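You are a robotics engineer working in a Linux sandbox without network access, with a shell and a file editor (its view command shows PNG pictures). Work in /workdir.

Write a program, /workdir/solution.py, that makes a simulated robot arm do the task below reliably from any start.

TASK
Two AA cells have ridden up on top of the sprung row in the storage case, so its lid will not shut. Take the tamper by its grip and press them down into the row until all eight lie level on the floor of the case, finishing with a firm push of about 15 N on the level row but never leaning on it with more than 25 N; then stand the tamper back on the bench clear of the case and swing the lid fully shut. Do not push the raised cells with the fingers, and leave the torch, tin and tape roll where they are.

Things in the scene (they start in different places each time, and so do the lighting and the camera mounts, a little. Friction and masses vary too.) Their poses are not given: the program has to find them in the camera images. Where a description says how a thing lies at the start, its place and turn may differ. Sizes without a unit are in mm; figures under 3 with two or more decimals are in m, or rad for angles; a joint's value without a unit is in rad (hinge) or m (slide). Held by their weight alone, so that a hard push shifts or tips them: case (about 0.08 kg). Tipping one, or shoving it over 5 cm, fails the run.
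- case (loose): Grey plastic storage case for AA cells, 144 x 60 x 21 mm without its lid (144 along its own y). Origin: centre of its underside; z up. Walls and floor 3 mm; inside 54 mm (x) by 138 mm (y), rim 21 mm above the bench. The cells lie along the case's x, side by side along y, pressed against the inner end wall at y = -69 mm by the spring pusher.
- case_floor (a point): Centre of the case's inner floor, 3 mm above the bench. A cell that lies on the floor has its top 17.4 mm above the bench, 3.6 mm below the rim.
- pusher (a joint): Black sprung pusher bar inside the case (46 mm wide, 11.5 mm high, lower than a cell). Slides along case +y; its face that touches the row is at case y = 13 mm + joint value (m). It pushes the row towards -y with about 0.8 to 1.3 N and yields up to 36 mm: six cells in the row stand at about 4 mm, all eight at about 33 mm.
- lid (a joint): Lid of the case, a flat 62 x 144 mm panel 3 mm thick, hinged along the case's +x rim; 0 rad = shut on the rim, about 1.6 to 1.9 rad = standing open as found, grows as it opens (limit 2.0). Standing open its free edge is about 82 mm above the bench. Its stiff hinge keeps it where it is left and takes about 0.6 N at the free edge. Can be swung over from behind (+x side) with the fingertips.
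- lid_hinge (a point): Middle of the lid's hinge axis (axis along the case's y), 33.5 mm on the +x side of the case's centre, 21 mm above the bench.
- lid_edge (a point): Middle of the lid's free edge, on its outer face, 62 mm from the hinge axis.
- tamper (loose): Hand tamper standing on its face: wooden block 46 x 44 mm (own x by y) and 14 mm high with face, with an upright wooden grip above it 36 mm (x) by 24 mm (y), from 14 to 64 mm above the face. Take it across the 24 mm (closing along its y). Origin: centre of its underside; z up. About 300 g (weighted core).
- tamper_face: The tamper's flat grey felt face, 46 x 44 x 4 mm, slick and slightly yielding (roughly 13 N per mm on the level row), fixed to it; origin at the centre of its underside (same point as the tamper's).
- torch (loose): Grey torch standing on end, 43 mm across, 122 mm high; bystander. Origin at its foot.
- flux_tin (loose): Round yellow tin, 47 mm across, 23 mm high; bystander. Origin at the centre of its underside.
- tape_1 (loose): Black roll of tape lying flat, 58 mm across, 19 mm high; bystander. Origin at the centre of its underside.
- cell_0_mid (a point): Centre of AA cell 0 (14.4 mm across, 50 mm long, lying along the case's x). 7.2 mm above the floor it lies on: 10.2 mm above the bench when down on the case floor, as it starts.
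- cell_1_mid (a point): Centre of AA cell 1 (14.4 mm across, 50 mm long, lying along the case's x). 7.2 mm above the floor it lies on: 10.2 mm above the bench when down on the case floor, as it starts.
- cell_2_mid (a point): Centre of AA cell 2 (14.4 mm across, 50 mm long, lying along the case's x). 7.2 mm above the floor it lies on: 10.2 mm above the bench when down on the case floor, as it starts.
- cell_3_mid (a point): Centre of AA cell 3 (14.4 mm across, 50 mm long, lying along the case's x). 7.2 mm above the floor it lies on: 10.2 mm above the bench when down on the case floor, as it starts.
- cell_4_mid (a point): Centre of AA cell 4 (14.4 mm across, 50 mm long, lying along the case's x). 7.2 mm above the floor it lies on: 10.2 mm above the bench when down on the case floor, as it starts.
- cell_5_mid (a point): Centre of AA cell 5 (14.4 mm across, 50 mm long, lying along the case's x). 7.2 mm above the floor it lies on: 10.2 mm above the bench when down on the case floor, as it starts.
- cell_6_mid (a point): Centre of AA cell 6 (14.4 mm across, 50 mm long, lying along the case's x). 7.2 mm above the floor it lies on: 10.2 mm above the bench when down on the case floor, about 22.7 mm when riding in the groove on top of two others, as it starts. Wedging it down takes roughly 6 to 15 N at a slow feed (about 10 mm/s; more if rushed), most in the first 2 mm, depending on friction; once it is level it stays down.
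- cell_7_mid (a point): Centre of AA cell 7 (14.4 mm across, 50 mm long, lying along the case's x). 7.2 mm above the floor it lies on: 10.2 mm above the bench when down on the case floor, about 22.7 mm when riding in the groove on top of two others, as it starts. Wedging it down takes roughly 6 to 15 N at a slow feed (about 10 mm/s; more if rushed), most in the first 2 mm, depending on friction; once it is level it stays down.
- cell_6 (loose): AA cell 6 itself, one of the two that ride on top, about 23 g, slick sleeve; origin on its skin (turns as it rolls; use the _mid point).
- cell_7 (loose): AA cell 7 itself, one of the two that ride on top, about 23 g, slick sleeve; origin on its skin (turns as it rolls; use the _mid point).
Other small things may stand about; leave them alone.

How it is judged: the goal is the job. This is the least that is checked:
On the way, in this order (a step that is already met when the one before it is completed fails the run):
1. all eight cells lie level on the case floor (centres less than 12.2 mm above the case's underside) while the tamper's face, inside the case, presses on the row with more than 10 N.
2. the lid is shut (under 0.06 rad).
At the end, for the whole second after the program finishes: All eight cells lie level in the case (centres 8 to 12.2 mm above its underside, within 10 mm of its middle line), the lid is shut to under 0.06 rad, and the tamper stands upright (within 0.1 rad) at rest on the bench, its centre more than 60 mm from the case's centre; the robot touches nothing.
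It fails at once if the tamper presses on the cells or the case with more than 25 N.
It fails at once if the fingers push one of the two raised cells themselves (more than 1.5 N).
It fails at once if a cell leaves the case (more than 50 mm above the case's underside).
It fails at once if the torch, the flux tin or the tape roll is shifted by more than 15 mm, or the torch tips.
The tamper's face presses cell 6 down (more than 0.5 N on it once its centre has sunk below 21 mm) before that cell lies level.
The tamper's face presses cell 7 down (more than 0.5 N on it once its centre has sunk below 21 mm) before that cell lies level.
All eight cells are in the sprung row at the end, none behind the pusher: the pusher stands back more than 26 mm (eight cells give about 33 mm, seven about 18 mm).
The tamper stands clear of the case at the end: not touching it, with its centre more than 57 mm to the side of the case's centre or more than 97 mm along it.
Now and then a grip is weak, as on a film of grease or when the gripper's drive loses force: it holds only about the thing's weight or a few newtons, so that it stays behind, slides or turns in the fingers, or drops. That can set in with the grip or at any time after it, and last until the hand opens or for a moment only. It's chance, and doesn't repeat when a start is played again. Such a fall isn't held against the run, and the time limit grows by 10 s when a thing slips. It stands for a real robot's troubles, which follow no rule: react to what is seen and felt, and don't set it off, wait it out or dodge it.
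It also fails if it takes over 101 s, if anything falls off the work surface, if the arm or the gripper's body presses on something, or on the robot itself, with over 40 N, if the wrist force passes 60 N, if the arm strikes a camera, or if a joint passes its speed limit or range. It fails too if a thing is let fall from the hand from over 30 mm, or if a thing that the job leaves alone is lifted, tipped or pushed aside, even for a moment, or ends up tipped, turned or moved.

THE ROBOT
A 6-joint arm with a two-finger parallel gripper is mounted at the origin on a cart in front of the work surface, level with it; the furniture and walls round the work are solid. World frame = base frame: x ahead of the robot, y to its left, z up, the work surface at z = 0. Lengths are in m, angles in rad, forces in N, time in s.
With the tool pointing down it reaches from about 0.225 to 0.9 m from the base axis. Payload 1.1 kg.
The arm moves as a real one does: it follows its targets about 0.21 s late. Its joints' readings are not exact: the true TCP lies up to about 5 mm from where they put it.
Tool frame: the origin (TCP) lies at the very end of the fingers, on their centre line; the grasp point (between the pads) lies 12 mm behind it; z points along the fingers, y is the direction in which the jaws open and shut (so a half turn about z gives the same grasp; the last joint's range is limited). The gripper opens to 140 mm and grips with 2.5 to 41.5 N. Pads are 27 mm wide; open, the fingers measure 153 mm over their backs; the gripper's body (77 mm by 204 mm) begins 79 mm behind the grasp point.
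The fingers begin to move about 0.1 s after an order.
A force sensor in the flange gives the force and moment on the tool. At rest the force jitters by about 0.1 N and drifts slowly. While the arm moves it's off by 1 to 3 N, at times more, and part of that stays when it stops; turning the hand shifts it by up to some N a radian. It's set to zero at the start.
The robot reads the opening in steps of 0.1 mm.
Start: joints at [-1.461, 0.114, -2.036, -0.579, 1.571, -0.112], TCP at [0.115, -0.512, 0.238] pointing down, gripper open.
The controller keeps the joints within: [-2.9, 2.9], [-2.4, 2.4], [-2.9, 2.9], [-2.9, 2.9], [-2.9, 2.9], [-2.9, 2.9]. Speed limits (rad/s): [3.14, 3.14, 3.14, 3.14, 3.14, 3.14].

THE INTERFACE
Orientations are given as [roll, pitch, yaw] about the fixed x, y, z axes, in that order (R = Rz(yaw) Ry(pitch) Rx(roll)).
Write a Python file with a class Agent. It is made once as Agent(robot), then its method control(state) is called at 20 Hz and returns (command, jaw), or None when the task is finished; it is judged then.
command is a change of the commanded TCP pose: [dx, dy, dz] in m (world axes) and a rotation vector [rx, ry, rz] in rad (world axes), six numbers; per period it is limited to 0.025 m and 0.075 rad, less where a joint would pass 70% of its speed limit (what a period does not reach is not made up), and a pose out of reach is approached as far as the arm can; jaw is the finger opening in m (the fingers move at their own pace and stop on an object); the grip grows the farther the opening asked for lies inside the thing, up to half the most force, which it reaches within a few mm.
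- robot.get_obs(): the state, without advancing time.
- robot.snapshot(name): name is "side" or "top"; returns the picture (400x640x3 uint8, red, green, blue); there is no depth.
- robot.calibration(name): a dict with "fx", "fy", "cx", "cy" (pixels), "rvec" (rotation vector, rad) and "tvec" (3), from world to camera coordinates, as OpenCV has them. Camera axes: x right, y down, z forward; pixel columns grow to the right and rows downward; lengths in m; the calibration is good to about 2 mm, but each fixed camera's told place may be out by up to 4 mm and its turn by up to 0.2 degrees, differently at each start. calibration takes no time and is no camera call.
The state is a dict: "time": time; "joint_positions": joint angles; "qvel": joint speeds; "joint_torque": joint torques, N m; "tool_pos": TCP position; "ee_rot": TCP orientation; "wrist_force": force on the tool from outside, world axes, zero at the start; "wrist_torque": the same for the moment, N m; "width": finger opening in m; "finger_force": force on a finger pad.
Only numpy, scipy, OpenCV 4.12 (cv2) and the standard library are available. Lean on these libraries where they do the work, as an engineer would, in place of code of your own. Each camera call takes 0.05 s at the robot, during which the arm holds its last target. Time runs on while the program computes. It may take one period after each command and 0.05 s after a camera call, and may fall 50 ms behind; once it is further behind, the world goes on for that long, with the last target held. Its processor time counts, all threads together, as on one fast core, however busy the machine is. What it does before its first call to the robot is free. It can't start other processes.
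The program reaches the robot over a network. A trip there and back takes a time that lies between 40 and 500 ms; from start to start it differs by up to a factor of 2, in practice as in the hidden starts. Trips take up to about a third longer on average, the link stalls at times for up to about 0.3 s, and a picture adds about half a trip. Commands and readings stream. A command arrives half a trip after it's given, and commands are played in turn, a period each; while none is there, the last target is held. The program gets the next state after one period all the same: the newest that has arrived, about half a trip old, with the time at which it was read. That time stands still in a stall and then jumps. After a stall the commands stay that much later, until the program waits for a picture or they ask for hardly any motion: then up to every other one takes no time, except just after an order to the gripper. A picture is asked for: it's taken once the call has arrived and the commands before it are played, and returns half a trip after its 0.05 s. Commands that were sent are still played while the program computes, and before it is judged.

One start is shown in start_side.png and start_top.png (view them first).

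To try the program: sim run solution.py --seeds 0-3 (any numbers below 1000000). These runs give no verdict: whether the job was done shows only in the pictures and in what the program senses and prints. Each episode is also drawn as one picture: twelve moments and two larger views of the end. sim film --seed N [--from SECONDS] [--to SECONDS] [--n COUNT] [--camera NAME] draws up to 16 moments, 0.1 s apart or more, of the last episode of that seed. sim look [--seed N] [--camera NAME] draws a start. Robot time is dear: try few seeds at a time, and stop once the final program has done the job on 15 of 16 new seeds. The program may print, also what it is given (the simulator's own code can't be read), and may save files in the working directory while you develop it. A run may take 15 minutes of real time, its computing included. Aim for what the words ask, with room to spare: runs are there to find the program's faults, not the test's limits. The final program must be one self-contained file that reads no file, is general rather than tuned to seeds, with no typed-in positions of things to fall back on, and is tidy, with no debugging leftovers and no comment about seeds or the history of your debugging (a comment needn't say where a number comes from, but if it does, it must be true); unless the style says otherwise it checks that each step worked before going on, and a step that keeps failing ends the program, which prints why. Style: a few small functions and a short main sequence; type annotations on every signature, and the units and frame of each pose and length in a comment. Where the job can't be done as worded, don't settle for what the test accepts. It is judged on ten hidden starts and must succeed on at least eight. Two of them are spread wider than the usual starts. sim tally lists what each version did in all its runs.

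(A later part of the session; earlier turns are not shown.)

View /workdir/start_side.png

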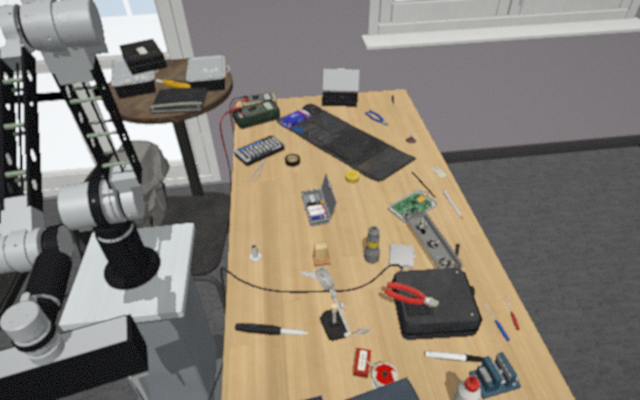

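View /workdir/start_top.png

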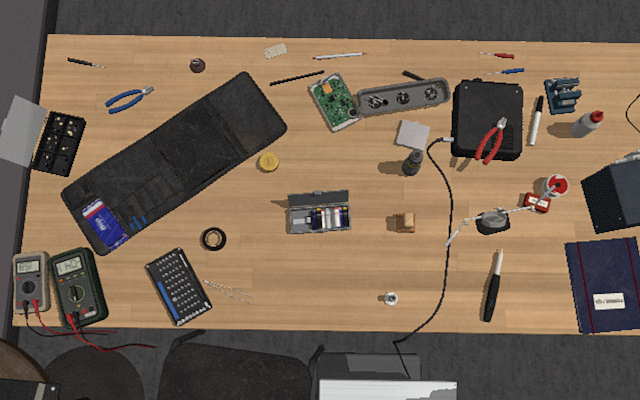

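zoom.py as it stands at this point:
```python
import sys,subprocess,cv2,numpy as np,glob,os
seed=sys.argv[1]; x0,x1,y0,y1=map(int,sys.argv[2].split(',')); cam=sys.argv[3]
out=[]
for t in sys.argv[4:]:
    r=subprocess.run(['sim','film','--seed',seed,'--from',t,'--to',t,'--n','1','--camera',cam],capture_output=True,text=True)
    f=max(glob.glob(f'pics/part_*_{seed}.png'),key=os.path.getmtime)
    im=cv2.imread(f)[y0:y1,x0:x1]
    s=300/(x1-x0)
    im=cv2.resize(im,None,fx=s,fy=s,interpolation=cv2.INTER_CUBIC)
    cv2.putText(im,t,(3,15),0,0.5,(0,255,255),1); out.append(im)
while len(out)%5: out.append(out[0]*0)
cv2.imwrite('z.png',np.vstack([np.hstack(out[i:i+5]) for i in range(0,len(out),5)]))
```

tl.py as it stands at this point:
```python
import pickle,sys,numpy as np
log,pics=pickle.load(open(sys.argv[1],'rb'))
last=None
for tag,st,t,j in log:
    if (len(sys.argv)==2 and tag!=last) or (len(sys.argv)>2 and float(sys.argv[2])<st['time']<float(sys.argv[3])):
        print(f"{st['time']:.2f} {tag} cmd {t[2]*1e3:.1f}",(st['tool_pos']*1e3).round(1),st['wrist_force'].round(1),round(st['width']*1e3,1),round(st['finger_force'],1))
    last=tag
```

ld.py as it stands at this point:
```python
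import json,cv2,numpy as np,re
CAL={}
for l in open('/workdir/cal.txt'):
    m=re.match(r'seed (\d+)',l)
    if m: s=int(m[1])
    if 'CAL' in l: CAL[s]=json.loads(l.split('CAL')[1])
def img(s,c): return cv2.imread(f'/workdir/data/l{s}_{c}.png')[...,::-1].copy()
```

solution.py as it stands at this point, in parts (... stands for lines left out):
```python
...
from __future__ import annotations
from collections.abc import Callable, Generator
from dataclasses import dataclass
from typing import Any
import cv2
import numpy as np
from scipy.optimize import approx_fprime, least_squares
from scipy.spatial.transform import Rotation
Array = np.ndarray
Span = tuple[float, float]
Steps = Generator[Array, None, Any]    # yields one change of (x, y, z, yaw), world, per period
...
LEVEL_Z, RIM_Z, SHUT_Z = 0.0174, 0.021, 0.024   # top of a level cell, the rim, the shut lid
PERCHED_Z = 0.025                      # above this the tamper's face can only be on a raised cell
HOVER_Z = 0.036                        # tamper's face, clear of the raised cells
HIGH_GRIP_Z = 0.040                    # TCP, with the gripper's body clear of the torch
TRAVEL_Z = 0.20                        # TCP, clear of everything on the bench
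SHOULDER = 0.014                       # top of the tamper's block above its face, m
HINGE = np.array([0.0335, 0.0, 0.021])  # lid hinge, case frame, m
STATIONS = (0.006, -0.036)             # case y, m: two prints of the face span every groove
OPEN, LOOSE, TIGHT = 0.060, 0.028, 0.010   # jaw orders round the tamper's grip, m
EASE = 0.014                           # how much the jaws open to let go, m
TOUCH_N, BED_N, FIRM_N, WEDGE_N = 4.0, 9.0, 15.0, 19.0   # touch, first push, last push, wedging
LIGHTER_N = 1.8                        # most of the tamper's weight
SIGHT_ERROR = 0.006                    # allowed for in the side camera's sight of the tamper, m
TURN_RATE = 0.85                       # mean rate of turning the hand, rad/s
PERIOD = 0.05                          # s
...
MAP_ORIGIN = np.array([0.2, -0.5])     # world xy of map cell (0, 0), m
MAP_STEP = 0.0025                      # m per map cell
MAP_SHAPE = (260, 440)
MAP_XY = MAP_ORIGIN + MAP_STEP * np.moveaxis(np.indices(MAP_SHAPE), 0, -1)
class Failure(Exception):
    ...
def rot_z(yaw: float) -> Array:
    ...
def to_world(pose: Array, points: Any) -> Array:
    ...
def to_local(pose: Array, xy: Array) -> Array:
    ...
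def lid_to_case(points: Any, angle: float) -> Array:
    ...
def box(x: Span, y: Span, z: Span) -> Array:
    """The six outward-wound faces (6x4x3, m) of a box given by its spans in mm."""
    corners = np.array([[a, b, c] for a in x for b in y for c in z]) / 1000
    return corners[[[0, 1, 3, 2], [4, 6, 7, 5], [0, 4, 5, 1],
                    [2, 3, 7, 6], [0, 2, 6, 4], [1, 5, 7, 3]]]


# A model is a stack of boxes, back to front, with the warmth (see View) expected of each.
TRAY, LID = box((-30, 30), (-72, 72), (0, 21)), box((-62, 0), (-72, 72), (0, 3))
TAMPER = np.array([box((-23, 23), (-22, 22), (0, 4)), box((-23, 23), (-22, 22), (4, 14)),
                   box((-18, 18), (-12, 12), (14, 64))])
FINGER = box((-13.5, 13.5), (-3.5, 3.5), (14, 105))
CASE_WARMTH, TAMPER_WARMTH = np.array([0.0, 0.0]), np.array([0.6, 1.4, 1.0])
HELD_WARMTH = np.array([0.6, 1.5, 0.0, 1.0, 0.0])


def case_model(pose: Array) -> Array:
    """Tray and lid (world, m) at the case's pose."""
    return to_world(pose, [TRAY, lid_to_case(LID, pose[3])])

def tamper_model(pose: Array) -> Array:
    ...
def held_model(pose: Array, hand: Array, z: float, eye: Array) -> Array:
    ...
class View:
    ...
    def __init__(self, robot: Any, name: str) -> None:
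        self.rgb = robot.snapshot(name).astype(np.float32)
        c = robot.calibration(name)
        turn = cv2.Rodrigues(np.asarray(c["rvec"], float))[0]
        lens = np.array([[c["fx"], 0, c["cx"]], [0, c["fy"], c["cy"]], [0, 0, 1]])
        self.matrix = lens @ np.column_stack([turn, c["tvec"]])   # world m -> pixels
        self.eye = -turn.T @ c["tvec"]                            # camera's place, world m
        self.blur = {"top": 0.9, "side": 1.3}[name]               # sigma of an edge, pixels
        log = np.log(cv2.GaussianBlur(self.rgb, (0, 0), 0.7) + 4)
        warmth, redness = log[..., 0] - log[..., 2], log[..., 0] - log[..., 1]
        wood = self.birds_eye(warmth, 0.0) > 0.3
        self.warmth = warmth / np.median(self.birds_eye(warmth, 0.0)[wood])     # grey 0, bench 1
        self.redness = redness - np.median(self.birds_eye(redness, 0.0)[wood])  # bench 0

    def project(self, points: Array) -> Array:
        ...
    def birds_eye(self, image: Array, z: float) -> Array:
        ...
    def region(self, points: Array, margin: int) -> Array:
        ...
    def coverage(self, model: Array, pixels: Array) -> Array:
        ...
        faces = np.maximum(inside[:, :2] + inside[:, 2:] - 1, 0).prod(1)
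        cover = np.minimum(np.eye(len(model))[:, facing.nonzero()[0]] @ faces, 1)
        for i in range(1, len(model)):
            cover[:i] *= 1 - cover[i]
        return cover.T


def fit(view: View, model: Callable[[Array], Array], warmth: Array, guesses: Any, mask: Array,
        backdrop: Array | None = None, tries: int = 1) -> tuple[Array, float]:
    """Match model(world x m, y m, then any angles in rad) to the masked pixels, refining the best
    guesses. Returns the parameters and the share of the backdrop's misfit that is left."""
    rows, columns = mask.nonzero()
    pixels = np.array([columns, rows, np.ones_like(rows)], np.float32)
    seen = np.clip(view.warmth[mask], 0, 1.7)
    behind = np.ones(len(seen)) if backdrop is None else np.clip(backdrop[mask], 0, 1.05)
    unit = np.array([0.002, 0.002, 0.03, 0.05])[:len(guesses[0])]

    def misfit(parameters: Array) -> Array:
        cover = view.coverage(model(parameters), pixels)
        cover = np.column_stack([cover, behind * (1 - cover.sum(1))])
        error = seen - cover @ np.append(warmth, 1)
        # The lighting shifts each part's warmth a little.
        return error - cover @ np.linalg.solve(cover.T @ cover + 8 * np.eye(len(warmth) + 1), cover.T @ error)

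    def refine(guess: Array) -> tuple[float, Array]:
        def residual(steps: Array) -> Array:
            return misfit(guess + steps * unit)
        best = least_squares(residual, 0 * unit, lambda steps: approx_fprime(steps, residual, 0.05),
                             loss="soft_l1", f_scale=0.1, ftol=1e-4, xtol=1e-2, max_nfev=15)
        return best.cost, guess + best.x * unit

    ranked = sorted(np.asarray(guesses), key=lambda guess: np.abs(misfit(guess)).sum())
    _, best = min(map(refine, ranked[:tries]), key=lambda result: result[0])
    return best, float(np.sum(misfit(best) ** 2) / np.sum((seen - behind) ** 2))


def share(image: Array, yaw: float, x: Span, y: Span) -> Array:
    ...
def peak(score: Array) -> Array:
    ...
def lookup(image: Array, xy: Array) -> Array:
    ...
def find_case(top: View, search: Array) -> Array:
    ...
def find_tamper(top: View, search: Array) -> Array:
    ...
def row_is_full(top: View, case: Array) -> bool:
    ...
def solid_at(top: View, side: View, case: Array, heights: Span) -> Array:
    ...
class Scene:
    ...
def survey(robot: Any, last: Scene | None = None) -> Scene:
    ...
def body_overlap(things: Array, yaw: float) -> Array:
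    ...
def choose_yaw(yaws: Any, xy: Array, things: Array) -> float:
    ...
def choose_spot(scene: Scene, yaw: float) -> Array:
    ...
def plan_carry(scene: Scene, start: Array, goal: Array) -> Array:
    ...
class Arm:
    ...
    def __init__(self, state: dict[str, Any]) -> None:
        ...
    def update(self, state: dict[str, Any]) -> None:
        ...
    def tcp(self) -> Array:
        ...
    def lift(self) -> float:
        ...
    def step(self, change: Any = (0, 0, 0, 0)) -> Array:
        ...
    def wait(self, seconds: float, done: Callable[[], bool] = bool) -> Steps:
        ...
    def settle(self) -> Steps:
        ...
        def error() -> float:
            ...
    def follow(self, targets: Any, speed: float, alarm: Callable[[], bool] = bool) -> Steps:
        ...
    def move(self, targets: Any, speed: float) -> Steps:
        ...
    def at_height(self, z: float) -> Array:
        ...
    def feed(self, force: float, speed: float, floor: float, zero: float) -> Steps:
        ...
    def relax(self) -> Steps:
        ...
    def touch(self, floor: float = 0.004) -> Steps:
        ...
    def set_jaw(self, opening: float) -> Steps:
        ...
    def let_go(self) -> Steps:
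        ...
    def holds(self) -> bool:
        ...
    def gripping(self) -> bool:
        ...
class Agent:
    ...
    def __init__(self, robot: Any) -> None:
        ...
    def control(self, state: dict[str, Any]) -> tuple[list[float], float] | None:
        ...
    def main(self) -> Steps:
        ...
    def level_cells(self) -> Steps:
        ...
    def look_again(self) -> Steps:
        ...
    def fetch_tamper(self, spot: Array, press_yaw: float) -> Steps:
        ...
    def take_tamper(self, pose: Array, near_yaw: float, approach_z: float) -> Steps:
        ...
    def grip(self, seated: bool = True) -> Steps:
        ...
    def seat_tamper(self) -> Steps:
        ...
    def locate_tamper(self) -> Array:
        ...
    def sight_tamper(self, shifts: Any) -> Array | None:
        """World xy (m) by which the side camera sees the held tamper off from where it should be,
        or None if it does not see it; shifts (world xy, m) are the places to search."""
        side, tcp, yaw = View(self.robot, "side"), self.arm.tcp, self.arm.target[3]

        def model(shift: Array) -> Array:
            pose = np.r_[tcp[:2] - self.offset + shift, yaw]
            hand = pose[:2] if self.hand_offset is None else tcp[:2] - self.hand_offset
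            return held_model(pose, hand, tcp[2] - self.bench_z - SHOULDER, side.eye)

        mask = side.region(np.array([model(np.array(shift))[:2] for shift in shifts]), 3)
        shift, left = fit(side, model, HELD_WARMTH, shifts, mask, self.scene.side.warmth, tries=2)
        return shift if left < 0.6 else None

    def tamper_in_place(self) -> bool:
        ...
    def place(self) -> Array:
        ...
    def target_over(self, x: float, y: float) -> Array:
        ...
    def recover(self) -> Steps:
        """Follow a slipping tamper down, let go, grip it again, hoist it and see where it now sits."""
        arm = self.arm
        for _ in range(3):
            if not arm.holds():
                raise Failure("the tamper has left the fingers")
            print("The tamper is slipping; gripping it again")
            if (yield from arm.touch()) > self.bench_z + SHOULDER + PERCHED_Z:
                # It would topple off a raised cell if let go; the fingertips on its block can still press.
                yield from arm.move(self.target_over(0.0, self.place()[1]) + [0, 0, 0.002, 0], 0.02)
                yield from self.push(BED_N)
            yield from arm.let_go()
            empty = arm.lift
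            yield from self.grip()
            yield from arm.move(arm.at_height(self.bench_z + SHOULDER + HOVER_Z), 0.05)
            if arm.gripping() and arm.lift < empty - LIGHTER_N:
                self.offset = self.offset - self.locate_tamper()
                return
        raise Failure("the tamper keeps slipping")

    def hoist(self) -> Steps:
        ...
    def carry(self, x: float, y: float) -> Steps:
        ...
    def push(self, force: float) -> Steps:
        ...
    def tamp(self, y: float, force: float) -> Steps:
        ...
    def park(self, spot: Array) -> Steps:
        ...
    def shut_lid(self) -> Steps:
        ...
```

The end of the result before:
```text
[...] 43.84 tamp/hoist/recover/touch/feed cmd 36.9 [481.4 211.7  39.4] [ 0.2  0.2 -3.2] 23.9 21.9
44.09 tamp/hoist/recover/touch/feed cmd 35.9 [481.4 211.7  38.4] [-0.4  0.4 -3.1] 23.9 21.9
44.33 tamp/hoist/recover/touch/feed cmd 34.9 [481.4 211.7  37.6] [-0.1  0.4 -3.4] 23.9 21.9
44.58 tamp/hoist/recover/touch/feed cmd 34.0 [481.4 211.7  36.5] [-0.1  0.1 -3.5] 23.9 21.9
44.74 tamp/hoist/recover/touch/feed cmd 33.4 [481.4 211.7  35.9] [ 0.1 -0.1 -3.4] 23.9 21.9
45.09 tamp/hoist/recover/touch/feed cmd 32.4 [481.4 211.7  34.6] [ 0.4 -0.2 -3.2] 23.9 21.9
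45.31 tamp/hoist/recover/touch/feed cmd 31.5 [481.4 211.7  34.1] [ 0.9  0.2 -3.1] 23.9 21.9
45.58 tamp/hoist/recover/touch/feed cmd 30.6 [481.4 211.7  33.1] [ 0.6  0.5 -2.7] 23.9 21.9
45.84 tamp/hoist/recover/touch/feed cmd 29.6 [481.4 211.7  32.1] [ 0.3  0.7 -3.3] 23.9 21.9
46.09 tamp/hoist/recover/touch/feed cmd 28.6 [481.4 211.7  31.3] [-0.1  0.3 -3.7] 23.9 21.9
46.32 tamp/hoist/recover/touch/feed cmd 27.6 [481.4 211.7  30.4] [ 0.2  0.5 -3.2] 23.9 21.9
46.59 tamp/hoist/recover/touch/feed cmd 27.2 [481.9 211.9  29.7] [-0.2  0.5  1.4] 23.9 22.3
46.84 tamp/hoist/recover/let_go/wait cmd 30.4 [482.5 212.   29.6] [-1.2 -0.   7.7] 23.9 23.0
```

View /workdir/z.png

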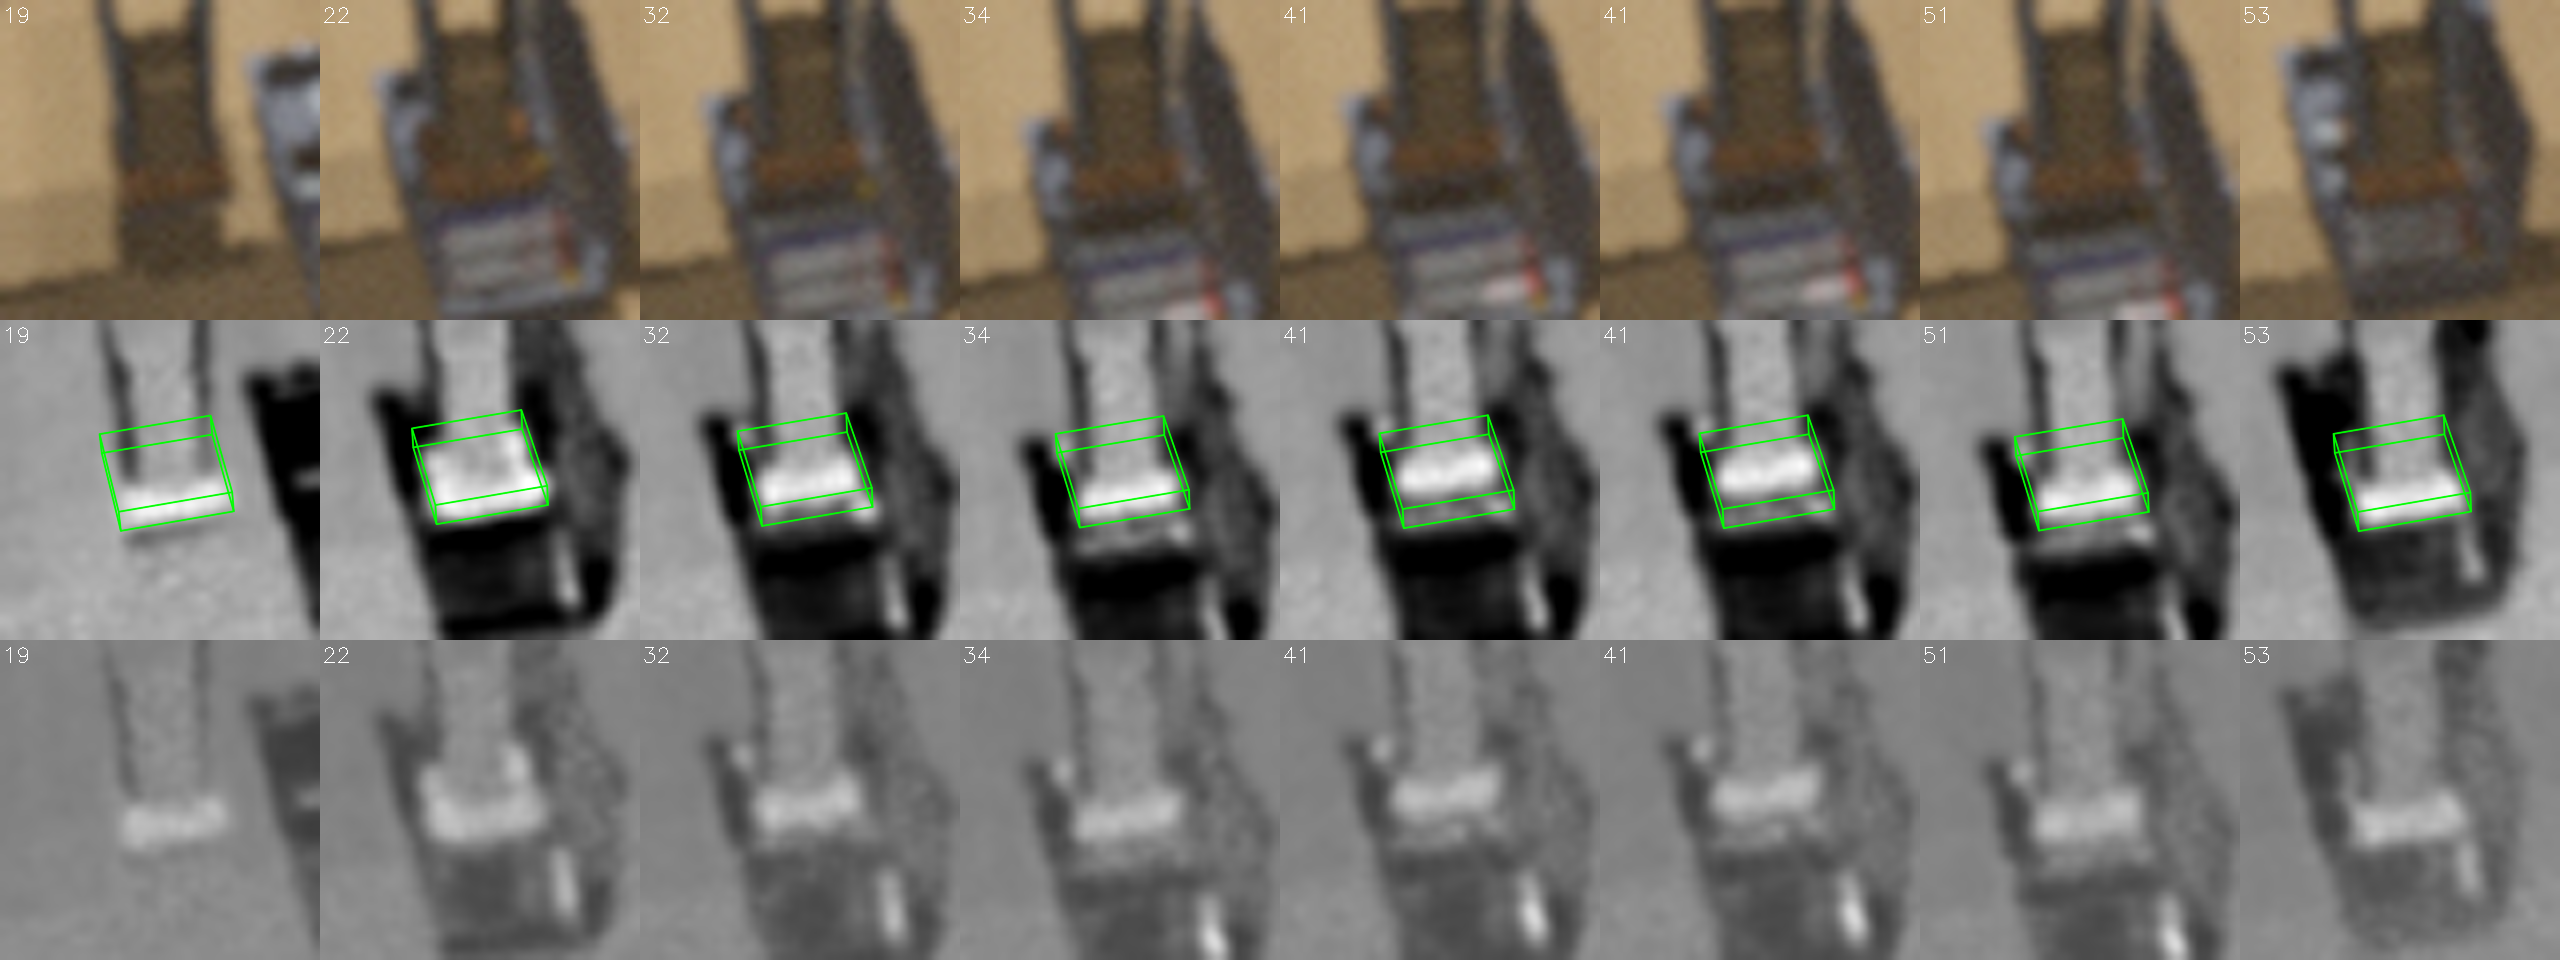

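```bash
cd /workdir && ls -lt data/*.pkl | head -40; cat > cue.py <<'E'
import pickle,glob,numpy as np,cv2,solution as S,os,sys
class R:
    def __init__(s,rgb,M): s.rgb=rgb;s.M=M
    def snapshot(s,n): return s.rgb
    def calibration(s,n):
        K,Rm,t=cv2.decomposeProjectionMatrix(s.M)[:3];K=K/K[2,2];c=(t[:3]/t[3]).ravel()
        return dict(fx=K[0,0],fy=K[1,1],cx=K[0,2],cy=K[1,2],rvec=cv2.Rodrigues(Rm)[0].ravel(),tvec=-Rm@c)
def red(v):
    log=np.log(cv2.GaussianBlur(v.rgb,(0,0),0.7)+4);r=log[...,0]-log[...,1]
    wood=v.birds_eye(v.warmth,0.)>0.6
    return r/np.median(v.birds_eye(r,0.)[wood])
if __name__=='__main__':
  for f in sorted(glob.glob('data/run_*.pkl'),key=os.path.getmtime)[-24:]:
    log,pics=pickle.load(open(f,'rb'))
    H=[p for p in pics if p[1]==5 and len(p[4])==5]
    if len(H)<3: continue
    b=S.View(R(*pics[2][2:4]),'side');br=red(b)
    o=[[],[],[]];vals=[]
    for t,n,rgb,M,mod,p in H:
        v=S.View(R(rgb,M),'side');model=lambda s:mod+np.r_[s-p,0]
        sh=[(0,-0.005*i) for i in range(9)] if t>H[0][0] else [p]
        mask=v.region(np.array([model(np.array(s))[:2] for s in sh]),3)
        o[0].append(p*1e3)
        r=red(v)
        rows,cols=mask.nonzero();cov=v.coverage(mod,np.array([cols,rows,np.ones_like(rows)],np.float32));cov=np.c_[cov,1-cov.sum(1)]
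        vals.append(np.linalg.lstsq(cov,r[mask],rcond=None)[0])
        v.warmth=r
        q,l=S.fit(v,model,np.array([0.6,1.7,0,1.1,0]),sh,mask,br,2);o[1].append(np.r_[q*1e3,l])
        v.warmth=np.maximum(r,1)
        q,l=S.fit(v,model,np.array([1,1.7,1,1.1,1]),sh,mask,None,2);o[2].append(np.r_[q*1e3,l])
    print(f,np.median(vals,0).round(2))
    for k in o: print('   ',' '.join(f'({a[0]:4.1f},{a[1]:5.1f}'+(f' {a[2]:.2f})' if len(a)>2 else '     )') for a in k[:9]))
E
python cue.py
```

```text
-rw-r--r-- 1 agent agent 14798000 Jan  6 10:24 data/run_614.pkl
-rw-r--r-- 1 agent agent 14023907 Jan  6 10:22 data/run_485.pkl
-rw-r--r-- 1 agent agent 10710616 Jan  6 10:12 data/run_630.pkl
-rw-r--r-- 1 agent agent 10807005 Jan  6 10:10 data/run_426.pkl
-rw-r--r-- 1 agent agent 10764151 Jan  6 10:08 data/run_521.pkl
-rw-r--r-- 1 agent agent  5094446 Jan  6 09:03 data/exp.pkl
-rw-r--r-- 1 agent agent  3072728 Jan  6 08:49 data/p3_946.pkl
-rw-r--r-- 1 agent agent  3072728 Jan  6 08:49 data/p2_942.pkl
-rw-r--r-- 1 agent agent  3072728 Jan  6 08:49 data/p1_948.pkl
-rw-r--r-- 1 agent agent  3072728 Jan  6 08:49 data/p0_943.pkl
data/run_521.pkl [0.44 2.23 0.03 1.24 0.03 0.47]
    ( 2.9,  0.8     ) ( 0.0,  0.8     ) ( 2.1,  0.6     ) ( 1.2,  1.1     ) ( 0.3, -1.5     ) ( 0.4, -1.1     ) (-0.5,  0.4     )
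    ( 3.1,  1.4 0.09) ( 0.2,  1.4 0.14) ( 2.9,  1.0 0.09) ( 1.6,  1.4 0.09) ( 0.8, -1.0 0.14) ( 0.7, -0.4 0.12) (-0.3,  0.1 0.14)
    ( 2.4,  1.0 0.13) ( 1.5,  1.2 0.18) ( 2.0,  1.0 0.27) ( 1.0,  1.6 0.25) ( 0.6, -0.4 0.18) ( 1.0,  0.2 0.18) ( 0.7,  0.2 0.18)
data/run_426.pkl [0.44 2.01 0.22 1.23 0.11 0.58]
    (-1.3,  3.4     ) ( 0.5, -0.4     ) ( 1.6,  1.1     ) ( 1.1,  1.1     ) ( 1.0, -1.8     ) ( 1.5, -1.6     ) (-0.0, -0.2     )
    (-1.0,  3.2 0.10) ( 0.4, -0.4 0.13) ( 1.6,  0.9 0.05) ( 1.2,  1.1 0.05) ( 1.0, -2.3 0.05) ( 1.7, -1.5 0.07) (-0.1,  0.3 0.12)
    ( 0.8,  3.0 0.17) ( 2.0, -1.0 0.17) ( 3.2,  0.2 0.27) ( 2.1,  0.7 0.24) ( 3.6, -2.0 0.19) ( 3.1, -0.9 0.20) ( 1.4, -0.5 0.16)
data/run_630.pkl [ 0.69  2.04 -0.03  1.12  0.07  0.61]
    ( 2.5,  2.4     ) (-0.2, -1.3     ) ( 0.9, -0.2     ) ( 0.7,  0.5     ) ( 0.5, -0.8     ) ( 0.8, -0.1     ) (-0.4, -1.5     )
    ( 2.7,  1.4 0.13) ( 0.2, -0.3 0.14) ( 0.6, -0.4 0.07) ( 0.5,  0.4 0.08) ( 0.5, -1.0 0.07) ( 0.6, -0.5 0.08) (-0.2, -0.8 0.13)
    ( 3.4,  1.4 0.11) ( 0.9, -0.5 0.14) ( 0.6, -0.3 0.25) ( 0.1,  0.7 0.24) ( 0.4, -0.7 0.20) ( 0.1,  0.3 0.25) ( 0.9, -0.9 0.13)
data/run_485.pkl [0.07 2.14 0.12 1.27 0.41 0.54]
    ( 1.8, -1.1     ) ( 0.3, -0.9     ) ( 1.5,-21.5     ) ( 1.8, -6.1     ) (-0.5, -2.3     ) (-0.7,  4.1     ) ( 0.3, -9.5     ) (-0.5,  3.2     ) (-0.3,  1.1     )
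    ( 2.2, -2.1 0.11) ( 0.2, -1.0 0.15) ( 1.0,-24.5 0.06) ( 1.5, -3.4 0.10) (-0.5,  0.4 0.11) (-0.5,  3.9 0.10) ( 0.6, -8.9 0.10) (-0.3,  3.7 0.10) ( 0.1,  1.4 0.09)
    ( 1.8, -2.1 0.11) (-0.4, -1.1 0.14) (-0.3,-22.7 0.19) (-0.3, -1.5 0.27) (-2.0,  3.5 0.28) (-1.6,  5.6 0.27) (-1.4,  3.7 0.35) (-1.5,  5.3 0.27) (-1.7,  2.3 0.26)
data/run_614.pkl [-0.44  2.44 -0.71  1.27 -0.06  0.16]
    (-2.3,  7.1     ) ( 0.1, -0.5     ) (-2.0,-12.1     ) ( 0.1,  0.0     ) ( 0.0, -3.6     ) ( 0.2, -3.6     ) (-0.2,  0.8     ) (-0.3,  0.7     ) (-0.4,  0.7     )
    (-1.9,  7.4 0.12) ( 0.4, -0.3 0.15) (-1.1,-14.3 0.06) ( 0.9,  1.2 0.07) ( 0.3, -4.0 0.06) ( 0.4, -4.1 0.06) ( 0.5,  1.9 0.07) ( 0.5,  2.0 0.07) ( 0.3,  1.8 0.07)
    (-2.3,  6.4 0.15) (-0.2, -1.5 0.20) (-1.5,-14.0 0.17) ( 0.3,  0.6 0.30) (-0.0, -4.3 0.25) ( 0.3, -4.4 0.24) (-0.6,  1.2 0.30) (-0.3,  1.5 0.28) (-0.5,  1.4 0.32)
```

```bash
cd /workdir && cat > cue2.py <<'E'
from cue import *
for f in sorted(glob.glob('data/run_*.pkl'),key=os.path.getmtime)[-24:]:
    log,pics=pickle.load(open(f,'rb'))
    H=[p for p in pics if p[1]==5 and len(p[4])==5]
    b=S.View(R(*pics[2][2:4]),'side');br=red(b)
    Ks=(0.5,0.3,0.15,0);o=[[] for _ in range(5)]
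    for t,n,rgb,M,mod,p in H:
        v=S.View(R(rgb,M),'side');model=lambda s:mod+np.r_[s-p,0]
        sh=[(0,-0.005*i) for i in range(9)] if t>H[0][0] else [p]
        mask=v.region(np.array([model(np.array(s))[:2] for s in sh]),3)
        o[0].append(p*1e3)
        r=red(v)
        for i,k in enumerate(Ks):
            g=lambda r:1+0.5*np.maximum(r-1,0)+k*np.clip(r-1,-1,0)
            v.warmth=g(r)
            q,l=S.fit(v,model,g(np.array([0.45,2.15,0,1.25,0])),sh,mask,g(br),2);o[i+1].append(np.r_[q*1e3,l])
    print(f)
    for k in o: print('   ',' '.join(f'({a[0]:4.1f},{a[1]:5.1f}'+(f' {a[2]:.2f})' if len(a)>2 else '     )') for a in k[:9]))
E
python cue2.py
```

```text
data/run_521.pkl
    ( 2.9,  0.8     ) ( 0.0,  0.8     ) ( 2.1,  0.6     ) ( 1.2,  1.1     ) ( 0.3, -1.5     ) ( 0.4, -1.1     ) (-0.5,  0.4     )
    ( 3.0,  0.6 0.07) ( 0.3,  0.7 0.12) ( 2.8,  0.7 0.08) ( 1.4,  1.2 0.08) ( 0.7, -0.7 0.13) ( 0.8, -0.3 0.11) (-0.3, -0.1 0.11)
    ( 2.9,  0.6 0.08) ( 0.5,  0.7 0.12) ( 2.5,  0.8 0.09) ( 1.2,  1.4 0.09) ( 0.6, -0.5 0.12) ( 0.9, -0.1 0.11) (-0.2, -0.1 0.12)
    ( 2.8,  0.6 0.10) ( 0.8,  0.7 0.14) ( 2.3,  0.9 0.13) ( 1.1,  1.5 0.12) ( 0.6, -0.3 0.13) ( 1.0,  0.1 0.11) ( 0.0,  0.0 0.13)
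    ( 2.6,  0.8 0.12) ( 1.6,  0.9 0.16) ( 1.9,  0.9 0.23) ( 0.8,  1.5 0.21) ( 0.6, -0.1 0.17) ( 1.1,  0.3 0.17) ( 0.4,  0.2 0.16)
data/run_426.pkl
    (-1.3,  3.4     ) ( 0.5, -0.4     ) ( 1.6,  1.1     ) ( 1.1,  1.1     ) ( 1.0, -1.8     ) ( 1.5, -1.6     ) (-0.0, -0.2     )
    (-0.9,  3.0 0.10) ( 0.5, -0.5 0.12) ( 1.7,  0.6 0.05) ( 1.3,  0.5 0.05) ( 1.2, -2.5 0.05) ( 1.9, -1.8 0.07) ( 0.0,  0.2 0.12)
    (-0.7,  2.9 0.13) ( 0.8, -0.7 0.14) ( 1.8,  0.5 0.07) ( 1.3,  0.5 0.06) ( 1.7, -2.3 0.07) ( 2.3, -1.6 0.08) ( 0.3, -0.1 0.14)
    (-0.2,  2.8 0.16) ( 1.2, -0.9 0.16) ( 2.2,  0.4 0.12) ( 1.6,  0.6 0.09) ( 2.4, -2.3 0.10) ( 2.8, -1.4 0.11) ( 0.7, -0.4 0.16)
    ( 1.1,  2.8 0.19) ( 2.4, -1.1 0.19) ( 3.5,  0.0 0.26) ( 2.4,  0.5 0.23) ( 3.9, -2.2 0.19) ( 3.6, -1.2 0.21) ( 1.8, -0.6 0.18)
data/run_630.pkl
    ( 2.5,  2.4     ) (-0.2, -1.3     ) ( 0.9, -0.2     ) ( 0.7,  0.5     ) ( 0.5, -0.8     ) ( 0.8, -0.1     ) (-0.4, -1.5     )
    ( 2.7,  1.3 0.13) ( 0.2, -0.5 0.14) ( 0.7, -0.7 0.07) ( 0.4,  0.1 0.08) ( 0.4, -1.5 0.07) ( 0.5, -0.7 0.08) (-0.1, -1.0 0.13)
    ( 2.9,  1.2 0.12) ( 0.4, -0.6 0.13) ( 0.6, -0.7 0.09) ( 0.3,  0.2 0.09) ( 0.3, -1.2 0.07) ( 0.4, -0.3 0.10) ( 0.1, -1.1 0.12)
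    ( 3.3,  1.1 0.12) ( 0.7, -0.7 0.14) ( 0.6, -0.7 0.12) ( 0.2,  0.2 0.12) ( 0.3, -1.1 0.10) ( 0.3, -0.1 0.13) ( 0.4, -1.1 0.13)
    ( 3.7,  1.1 0.14) ( 0.9, -0.7 0.15) ( 0.7, -0.6 0.23) ( 0.1,  0.3 0.22) ( 0.4, -1.1 0.18) ( 0.1, -0.0 0.24) ( 0.8, -1.1 0.14)
data/run_485.pkl
    ( 1.8, -1.1     ) ( 0.3, -0.9     ) ( 1.5,-21.5     ) ( 1.8, -6.1     ) (-0.5, -2.3     ) (-0.7,  4.1     ) ( 0.3, -9.5     ) (-0.5,  3.2     ) (-0.3,  1.1     )
    ( 2.0, -2.3 0.10) ( 0.0, -0.9 0.13) ( 0.8,-24.4 0.06) ( 1.4, -2.4 0.09) (-0.6,  2.1 0.10) (-0.5,  4.6 0.09) (-0.1,  1.5 0.11) (-0.4,  4.3 0.09) (-0.1,  1.6 0.08)
    ( 2.0, -2.3 0.09) (-0.2, -0.9 0.12) ( 0.5,-23.7 0.07) ( 1.0, -1.8 0.10) (-0.9,  3.0 0.11) (-0.8,  5.2 0.10) (-0.4,  2.8 0.14) (-0.6,  4.8 0.10) (-0.4,  2.1 0.09)
    ( 1.9, -2.3 0.10) (-0.3, -0.9 0.13) ( 0.1,-23.1 0.10) ( 0.5, -1.3 0.14) (-1.4,  3.6 0.14) (-1.2,  5.5 0.14) (-0.9,  3.7 0.20) (-0.9,  5.2 0.14) (-1.0,  2.4 0.12)
    ( 1.9, -2.2 0.12) (-0.5, -0.9 0.15) (-0.5,-22.6 0.18) (-0.4, -1.0 0.25) (-2.1,  4.0 0.26) (-1.8,  5.9 0.28) (-1.5,  4.5 0.37) (-1.6,  5.5 0.28) (-1.9,  2.7 0.23)
data/run_614.pkl
    (-2.3,  7.1     ) ( 0.1, -0.5     ) (-2.0,-12.1     ) ( 0.1,  0.0     ) ( 0.0, -3.6     ) ( 0.2, -3.6     ) (-0.2,  0.8     ) (-0.3,  0.7     ) (-0.4,  0.7     )
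    (-2.1,  6.6 0.12) ( 0.3, -0.7 0.14) (-1.2,-14.7 0.05) ( 0.7,  0.2 0.07) ( 0.2, -4.7 0.06) ( 0.3, -4.7 0.06) ( 0.3,  1.1 0.07) ( 0.3,  1.1 0.07) ( 0.1,  1.0 0.07)
    (-2.3,  6.3 0.13) ( 0.1, -1.0 0.16) (-1.4,-14.6 0.06) ( 0.5,  0.2 0.09) ( 0.2, -4.7 0.08) ( 0.3, -4.8 0.07) ( 0.1,  1.0 0.09) ( 0.1,  1.1 0.08) (-0.1,  1.0 0.09)
    (-2.5,  6.1 0.15) (-0.1, -1.3 0.18) (-1.6,-14.7 0.09) ( 0.3,  0.3 0.14) ( 0.1, -4.8 0.12) ( 0.3, -4.7 0.11) (-0.2,  1.0 0.14) (-0.1,  1.1 0.13) (-0.3,  1.0 0.14)
    (-2.8,  6.0 0.18) (-0.4, -1.4 0.21) (-1.5,-14.6 0.16) (-0.2,  0.4 0.27) (-0.5, -4.8 0.24) (-0.1, -4.7 0.22) (-0.8,  1.1 0.28) (-0.8,  1.2 0.25) (-0.9,  1.1 0.29)
```

```bash
cd /workdir && python zoom.py 26 310,380,185,265 side 18.5 19 20 22 24 26 28 30 32 34 36 38 40 43 48; cp z.png z2.png; python tl.py data/run_614.pkl | cut -c1-150 | sed -n '/tamp\/carry/,/park/p' | head -70; cat off.py | head -30
```

View /workdir/z2.png

```text
17.07 tamp/carry/follow cmd 48.6 [537.4 161.8  48.6] [ 0.3 -0.2 -3.3] 23.9 20.8
18.73 tamp/carry/settle/wait cmd 48.6 [575.3 165.8  49.7] [-0.2  0.7 -0.9] 24.2 21.0
19.27 tamp/carry/recover/touch/feed cmd 48.3 [595.8 167.9  49. ] [-0.7 -0.  -0.7] 24.3 21.0
20.20 tamp/carry/recover/touch/relax cmd 47.8 [597.6 168.2  48.8] [-1.5  0.2  5.8] 24.3 21.0
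20.23 tamp/carry/recover/move/follow cmd 47.8 [597.7 168.2  48.7] [-1.3 -0.1  6.3] 24.3 21.0
21.20 tamp/carry/recover/move/settle/wait cmd 49.8 [608.4 170.1  48.9] [-0.5  0.5 -2.4] 24.3 21.0
21.54 tamp/carry/recover/push/feed cmd 49.5 [614.8 171.1  50.6] [-0.5 -0.  -0.3] 24.3 21.0
27.75 tamp/carry/recover/push/wait cmd 26.7 [616.2 171.3  29.3] [-1.3  0.2  8.7] 24.3 21.0
27.90 tamp/carry/recover/push/relax cmd 28.3 [616.3 171.3  29.3] [-1.3  0.   9.3] 24.3 21.0
27.92 tamp/carry/recover/let_go cmd 30.0 [616.3 171.3  29.3] [-1.4  0.4  9. ] 24.3 21.0
27.98 tamp/carry/recover/let_go/wait cmd 30.0 [616.3 171.3  29.3] [-1.4  0.2  9.2] 24.3 21.0
28.34 tamp/carry/recover/let_go/set_jaw/wait cmd 30.0 [615.7 171.2  29.4] [0.5 0.6 3.3] 24.3 21.0
29.08 tamp/carry/recover/grip/set_jaw/wait cmd 30.0 [614.9 171.1  30.5] [ 0.2  0.3 -0.3] 38.3 0.0
29.74 tamp/carry/recover/grip/touch/feed cmd 29.7 [614.9 171.1  30.6] [ 0.3  0.3 -0.4] 27.9 0.0
30.80 tamp/carry/recover/grip/touch/relax cmd 28.4 [616.2 171.3  29.4] [-1.1 -0.1  6. ] 28.1 2.9
30.83 tamp/carry/recover/grip/set_jaw/wait cmd 28.4 [616.3 171.4  29.4] [-1.3 -0.1  6.5] 28.1 3.2
31.49 tamp/carry/recover/move/follow cmd 29.0 [616.2 171.3  29.4] [1.  0.1 3. ] 23.9 22.0
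31.93 tamp/carry/recover/move/settle/wait cmd 48.6 [612.7 170.7  29.9] [ 0.5  0.4 -4.1] 23.9 21.4
32.44 tamp/hoist/move/follow cmd 48.6 [614.7 171.1  48.5] [-0.2  0.4 -3.6] 23.9 21.4
33.02 tamp/hoist/move/settle/wait cmd 48.6 [615.2 171.2  49.4] [-0.4  0.1 -2.5] 23.9 20.7
33.36 tamp/carry/follow cmd 48.6 [615.2 171.1  49.4] [ 0.3  0.1 -3.2] 23.9 20.7
33.94 tamp/carry/settle/wait cmd 48.6 [615.2 171.2  49.4] [ 0.4  0.1 -3.4] 23.9 20.8
34.27 tamp/push/feed cmd 48.3 [615.4 171.2  49.6] [ 0.4 -0.1 -3.5] 23.9 20.7
38.41 tamp/push/wait cmd 32.8 [616.2 170.1  35.3] [-1.   0.1  6.3] 23.9 20.8
38.52 tamp/push/relax cmd 34.3 [616.3 170.2  35.3] [-1.3 -0.1  6.9] 23.9 20.8
38.58 tamp/grip/set_jaw/wait cmd 34.3 [616.4 170.2  35.3] [-1.2 -0.1  6.7] 23.9 20.8
39.23 tamp/grip/touch/feed cmd 34.0 [615.2 170.   34.3] [ 0.   0.7 -0.6] 27.9 0.0
40.92 tamp/grip/touch/relax cmd 28.4 [615.8 170.1  29.4] [-0.9 -0.1  6.2] 28.1 3.1
40.96 tamp/grip/set_jaw/wait cmd 28.4 [615.9 170.1  29.3] [-0.9  0.   7.2] 28.1 3.4
41.62 tamp/hoist/move/follow cmd 29.0 [616.2 170.2  29.4] [1.1 0.7 5. ] 23.9 23.7
42.08 tamp/hoist/move/settle/wait cmd 48.6 [613.2 169.7  29.9] [-0.2 -0.1 -4.1] 23.9 22.9
42.58 tamp/carry/follow cmd 48.6 [614.7 169.9  48.5] [ 0.1 -0.  -3.8] 23.9 22.9
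43.21 tamp/carry/settle/wait cmd 48.6 [615.2 170.   49.3] [-0.4 -0.1 -3.5] 23.9 22.9
43.54 tamp/push/feed cmd 48.3 [615.2 170.   49.3] [-0.5 -0.  -3.6] 23.9 22.9
49.58 tamp/push/wait cmd 26.7 [616.2 170.2  29.4] [-1.2 -0.3  6. ] 23.9 23.8
49.68 tamp/push/relax cmd 28.4 [616.4 170.2  29.4] [-1.3 -0.4  6.6] 23.9 23.8
49.74 tamp/hoist/move/follow cmd 29.0 [616.5 170.2  29.4] [-1.5 -0.2  6.8] 23.9 23.9
50.19 tamp/hoist/move/settle/wait cmd 48.6 [614.1 169.8  30.3] [-0.5  0.2 -3.4] 23.9 22.9
50.70 tamp/carry/follow cmd 48.6 [614.9 169.9  48.6] [-0.   0.7 -3.9] 23.9 22.9
52.10 tamp/carry/settle/wait cmd 48.6 [619.4 145.6  49.4] [-0.   0.8 -3.6] 23.9 22.9
52.61 tamp/push/feed cmd 48.3 [622.  129.2  49.3] [-0.3  0.7 -3.8] 23.9 22.9
61.11 tamp/push/wait cmd 25.3 [624.7 128.9  29.3] [-1.2 -0.2 10.5] 23.9 24.2
61.96 tamp/push/relax cmd 28.3 [624.8 128.9  29.3] [-1.3 -0.1 10.9] 23.9 24.3
62.00 park/hoist/move/follow cmd 28.9 [624.8 128.9  29.3] [-1.3 -0.2 11. ] 23.9 24.3
from ld import *
import solution as S, sys, time
class R:
    def __init__(s,k): s.k=k
    def snapshot(s,n): return img(s.k,n)
    def calibration(s,n): return CAL.get(s.k,CAL[0])[n]
of=S.fit; L=[]
def f(*a,**k):
    r=of(*a,**k); L.append(round(r[1],2)); return r
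S.fit=f
out=[]
for s in range(int(sys.argv[1]),int(sys.argv[2])):
    if s not in CAL: continue
    L.clear();t=time.process_time()
    try: sc=S.survey(R(s))
    except S.Failure as e: print(s,e,L); continue
    yaw=S.choose_yaw(sc.case[2]+np.array([-.5,.5])*np.pi,S.to_world(sc.case,[-.077,0,0])[:2],sc.overhead)
    sp=S.choose_spot(sc,yaw);pose=sc.tamper
    qs=sorted(range(-6,7),key=lambda n:(n%2,abs(pose[2]+n*np.pi/2-yaw)));g=S.choose_yaw(pose[2]+np.array(qs)*np.pi/2,pose[:2],sc.overhead)
    n=round((g-pose[2])/(np.pi/2));ly=S.choose_yaw(sc.case[2]+np.array([-.5,.5,0])*np.pi,sc.case[:2],sc.tall)
    path=S.plan_carry(sc,np.r_[pose[:2],.048,g],np.r_[sp,.048,yaw]);loc=S.to_local(sc.case,sp)*1e3
    odd=n!=qs[0] and abs(g-yaw)>1.6 or n%2 or yaw>0 or abs(ly-yaw)>.01 or abs(loc[1])>25
    print('mag',int((sc.overhead&(np.linalg.norm(S.MAP_XY-(.505,-.22),axis=2)<.05)).sum()),end=' ')
    if not odd: continue
    print(s,'cross' if n%2 else '',round(g-yaw,2),'yaw',round(yaw,2),'lid',round(ly-yaw,2),loc.round(),round(time.process_time()-t,2))
    im=sc.top.birds_eye(sc.top.rgb,0)[...,::-1].astype(np.uint8).copy(); im[sc.tall]=(255,0,255);im[sc.overhead]=(255,255,0)
    P=lambda p:np.round((np.array(p)[...,:2]-S.MAP_ORIGIN)/S.MAP_STEP).astype(np.int32)[...,::-1].copy()
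    cv2.polylines(im,[P([pose[:2],*path[:,:2]])],False,(0,0,255))
    cv2.polylines(im,[P(S.to_world(np.r_[pose[:2],g],S.box((-60,25),(-102,102),(0,1))[5]))],True,(0,255,0))
    im=im[::-1,::-1][40:250,70:370].copy();cv2.putText(im,str(s),(2,200),0,.6,(255,255,255));out.append(im)
```

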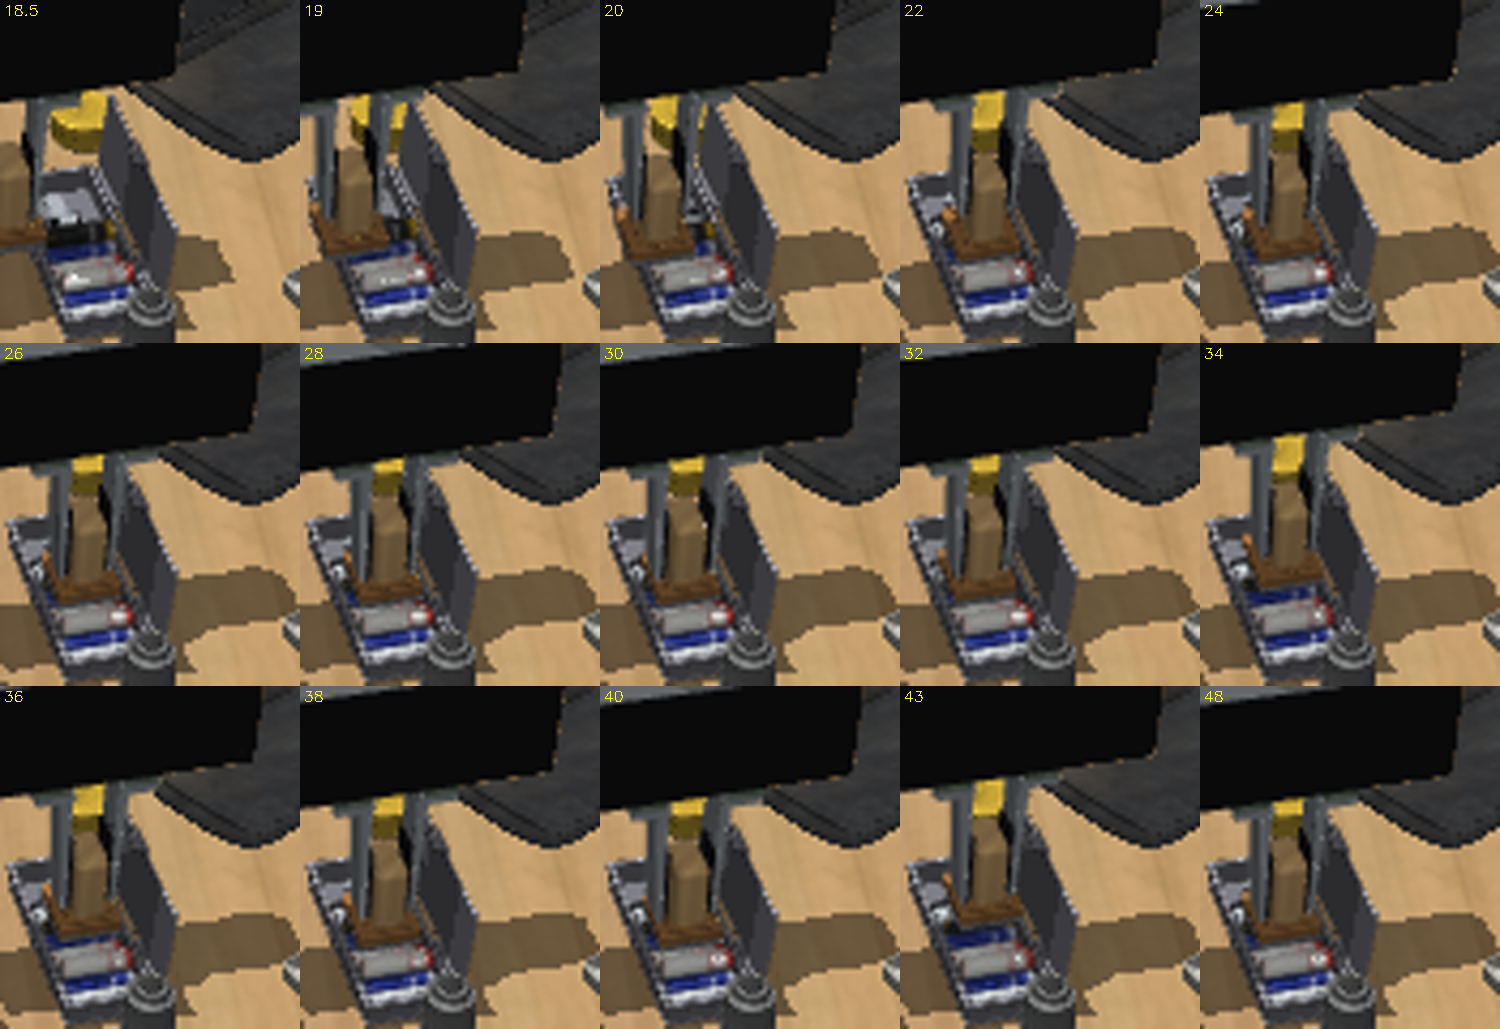

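```bash
cd /workdir && python - <<'E'
s=open('solution.py').read()
def rep(a,b):
    global s
    assert s.count(a)==1,a
    s=s.replace(a,b)
rep('''            if (yield from arm.touch()) > self.bench_z + SHOULDER + PERCHED_Z:
''','''            face_z = (yield from arm.touch()) - self.bench_z - SHOULDER
            if face_z > PERCHED_Z and (np.abs(self.place()) < (0.03, 0.05)).all():
''')
rep('''        self.redness = redness - np.median(self.birds_eye(redness, 0.0)[wood])  # bench 0
''','''        bench_redness = np.median(self.birds_eye(redness, 0.0)[wood])
        self.redness = redness - bench_redness                                  # bench 0
        # Stresses the tamper's block (1.6) over the bench (1), brownish cells and grey (0.7).
        self.blockness = np.interp(redness / bench_redness, [0, 1, 2.4], [0.7, 1, 1.7])
''')
rep('''HELD_WARMTH = np.array([0.6, 1.5, 0.0, 1.0, 0.0])''','''HELD_BLOCKNESS = np.array([0.83, 1.58, 0.7, 1.12, 0.7])''')
rep("with the warmth (see View) expected of each","with the colour cue (see View) expected of each")
rep('''def fit(view: View, model: Callable[[Array], Array], warmth: Array, guesses: Any, mask: Array,
        backdrop: Array | None = None, tries: int = 1) -> tuple[Array, float]:
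    """Match model(world x m, y m, then any angles in rad) to the masked pixels, refining the best
    guesses. Returns the parameters and the share of the backdrop's misfit that is left."""
''','''def fit(view: View, model: Callable[[Array], Array], shades: Array, guesses: Any, mask: Array,
        before: View | None = None, tries: int = 1) -> tuple[Array, float]:
    """Match model(world x m, y m, then any angles in rad) to the masked pixels, refining the best
    guesses: by warmth against bare bench, or by blockness against the view from before.
    Returns the parameters and the share of the backdrop's misfit that is left."""
''')
rep('''    seen = np.clip(view.warmth[mask], 0, 1.7)
    behind = np.ones(len(seen)) if backdrop is None else np.clip(backdrop[mask], 0, 1.05)
''','''    seen = view.blockness[mask] if before else np.clip(view.warmth[mask], 0, 1.7)
    behind = np.minimum(before.blockness[mask], 1.05) if before else np.ones(len(seen))
''')
rep("np.append(warmth, 1)","np.append(shades, 1)")
rep("each part's warmth a little","each part's shade a little")
rep("np.eye(len(warmth) + 1)","np.eye(len(shades) + 1)")
rep("fit(side, model, HELD_WARMTH, shifts, mask, self.scene.side.warmth, tries=2)","fit(side, model, HELD_BLOCKNESS, shifts, mask, self.scene.side, tries=2)")
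open('solution.py','w').write(s)
E
cat > rchk.py <<'E'
from ld import *
import solution as S
class R:
    def __init__(s,k): s.k=k
    def snapshot(s,n): return img(s.k,n)
    def calibration(s,n): return CAL.get(s.k,CAL[0])[n]
o=[]
for s in range(88):
    if s not in CAL: continue
    sc=S.survey(R(s));v=sc.side;m=S.tamper_model(sc.tamper)
    b=v.blockness[v.region(m[1],3)];c=v.blockness[v.region(S.case_model(sc.case)[0],0)]
    o.append([s,np.percentile(b,92),np.median(c),np.percentile(c,97)])
o=np.array(o);print(len(o));print(np.percentile(o[:,1:],[0,5,50,95,100],axis=0).round(2));print(o[np.argsort(o[:,1])[:6]].round(2))
E
python rchk.py
```

```text
36
[[1.17 0.7  0.97]
 [1.27 0.7  0.99]
 [1.46 0.72 1.04]
 [1.58 0.82 1.08]
 [1.6  0.85 1.09]]
[[20.    1.17  0.7   0.97]
 [ 0.    1.2   0.7   1.04]
 [10.    1.29  0.82  1.04]
 [11.    1.34  0.8   1.04]
 [29.    1.37  0.81  1.04]
 [25.    1.38  0.85  1.09]]
```

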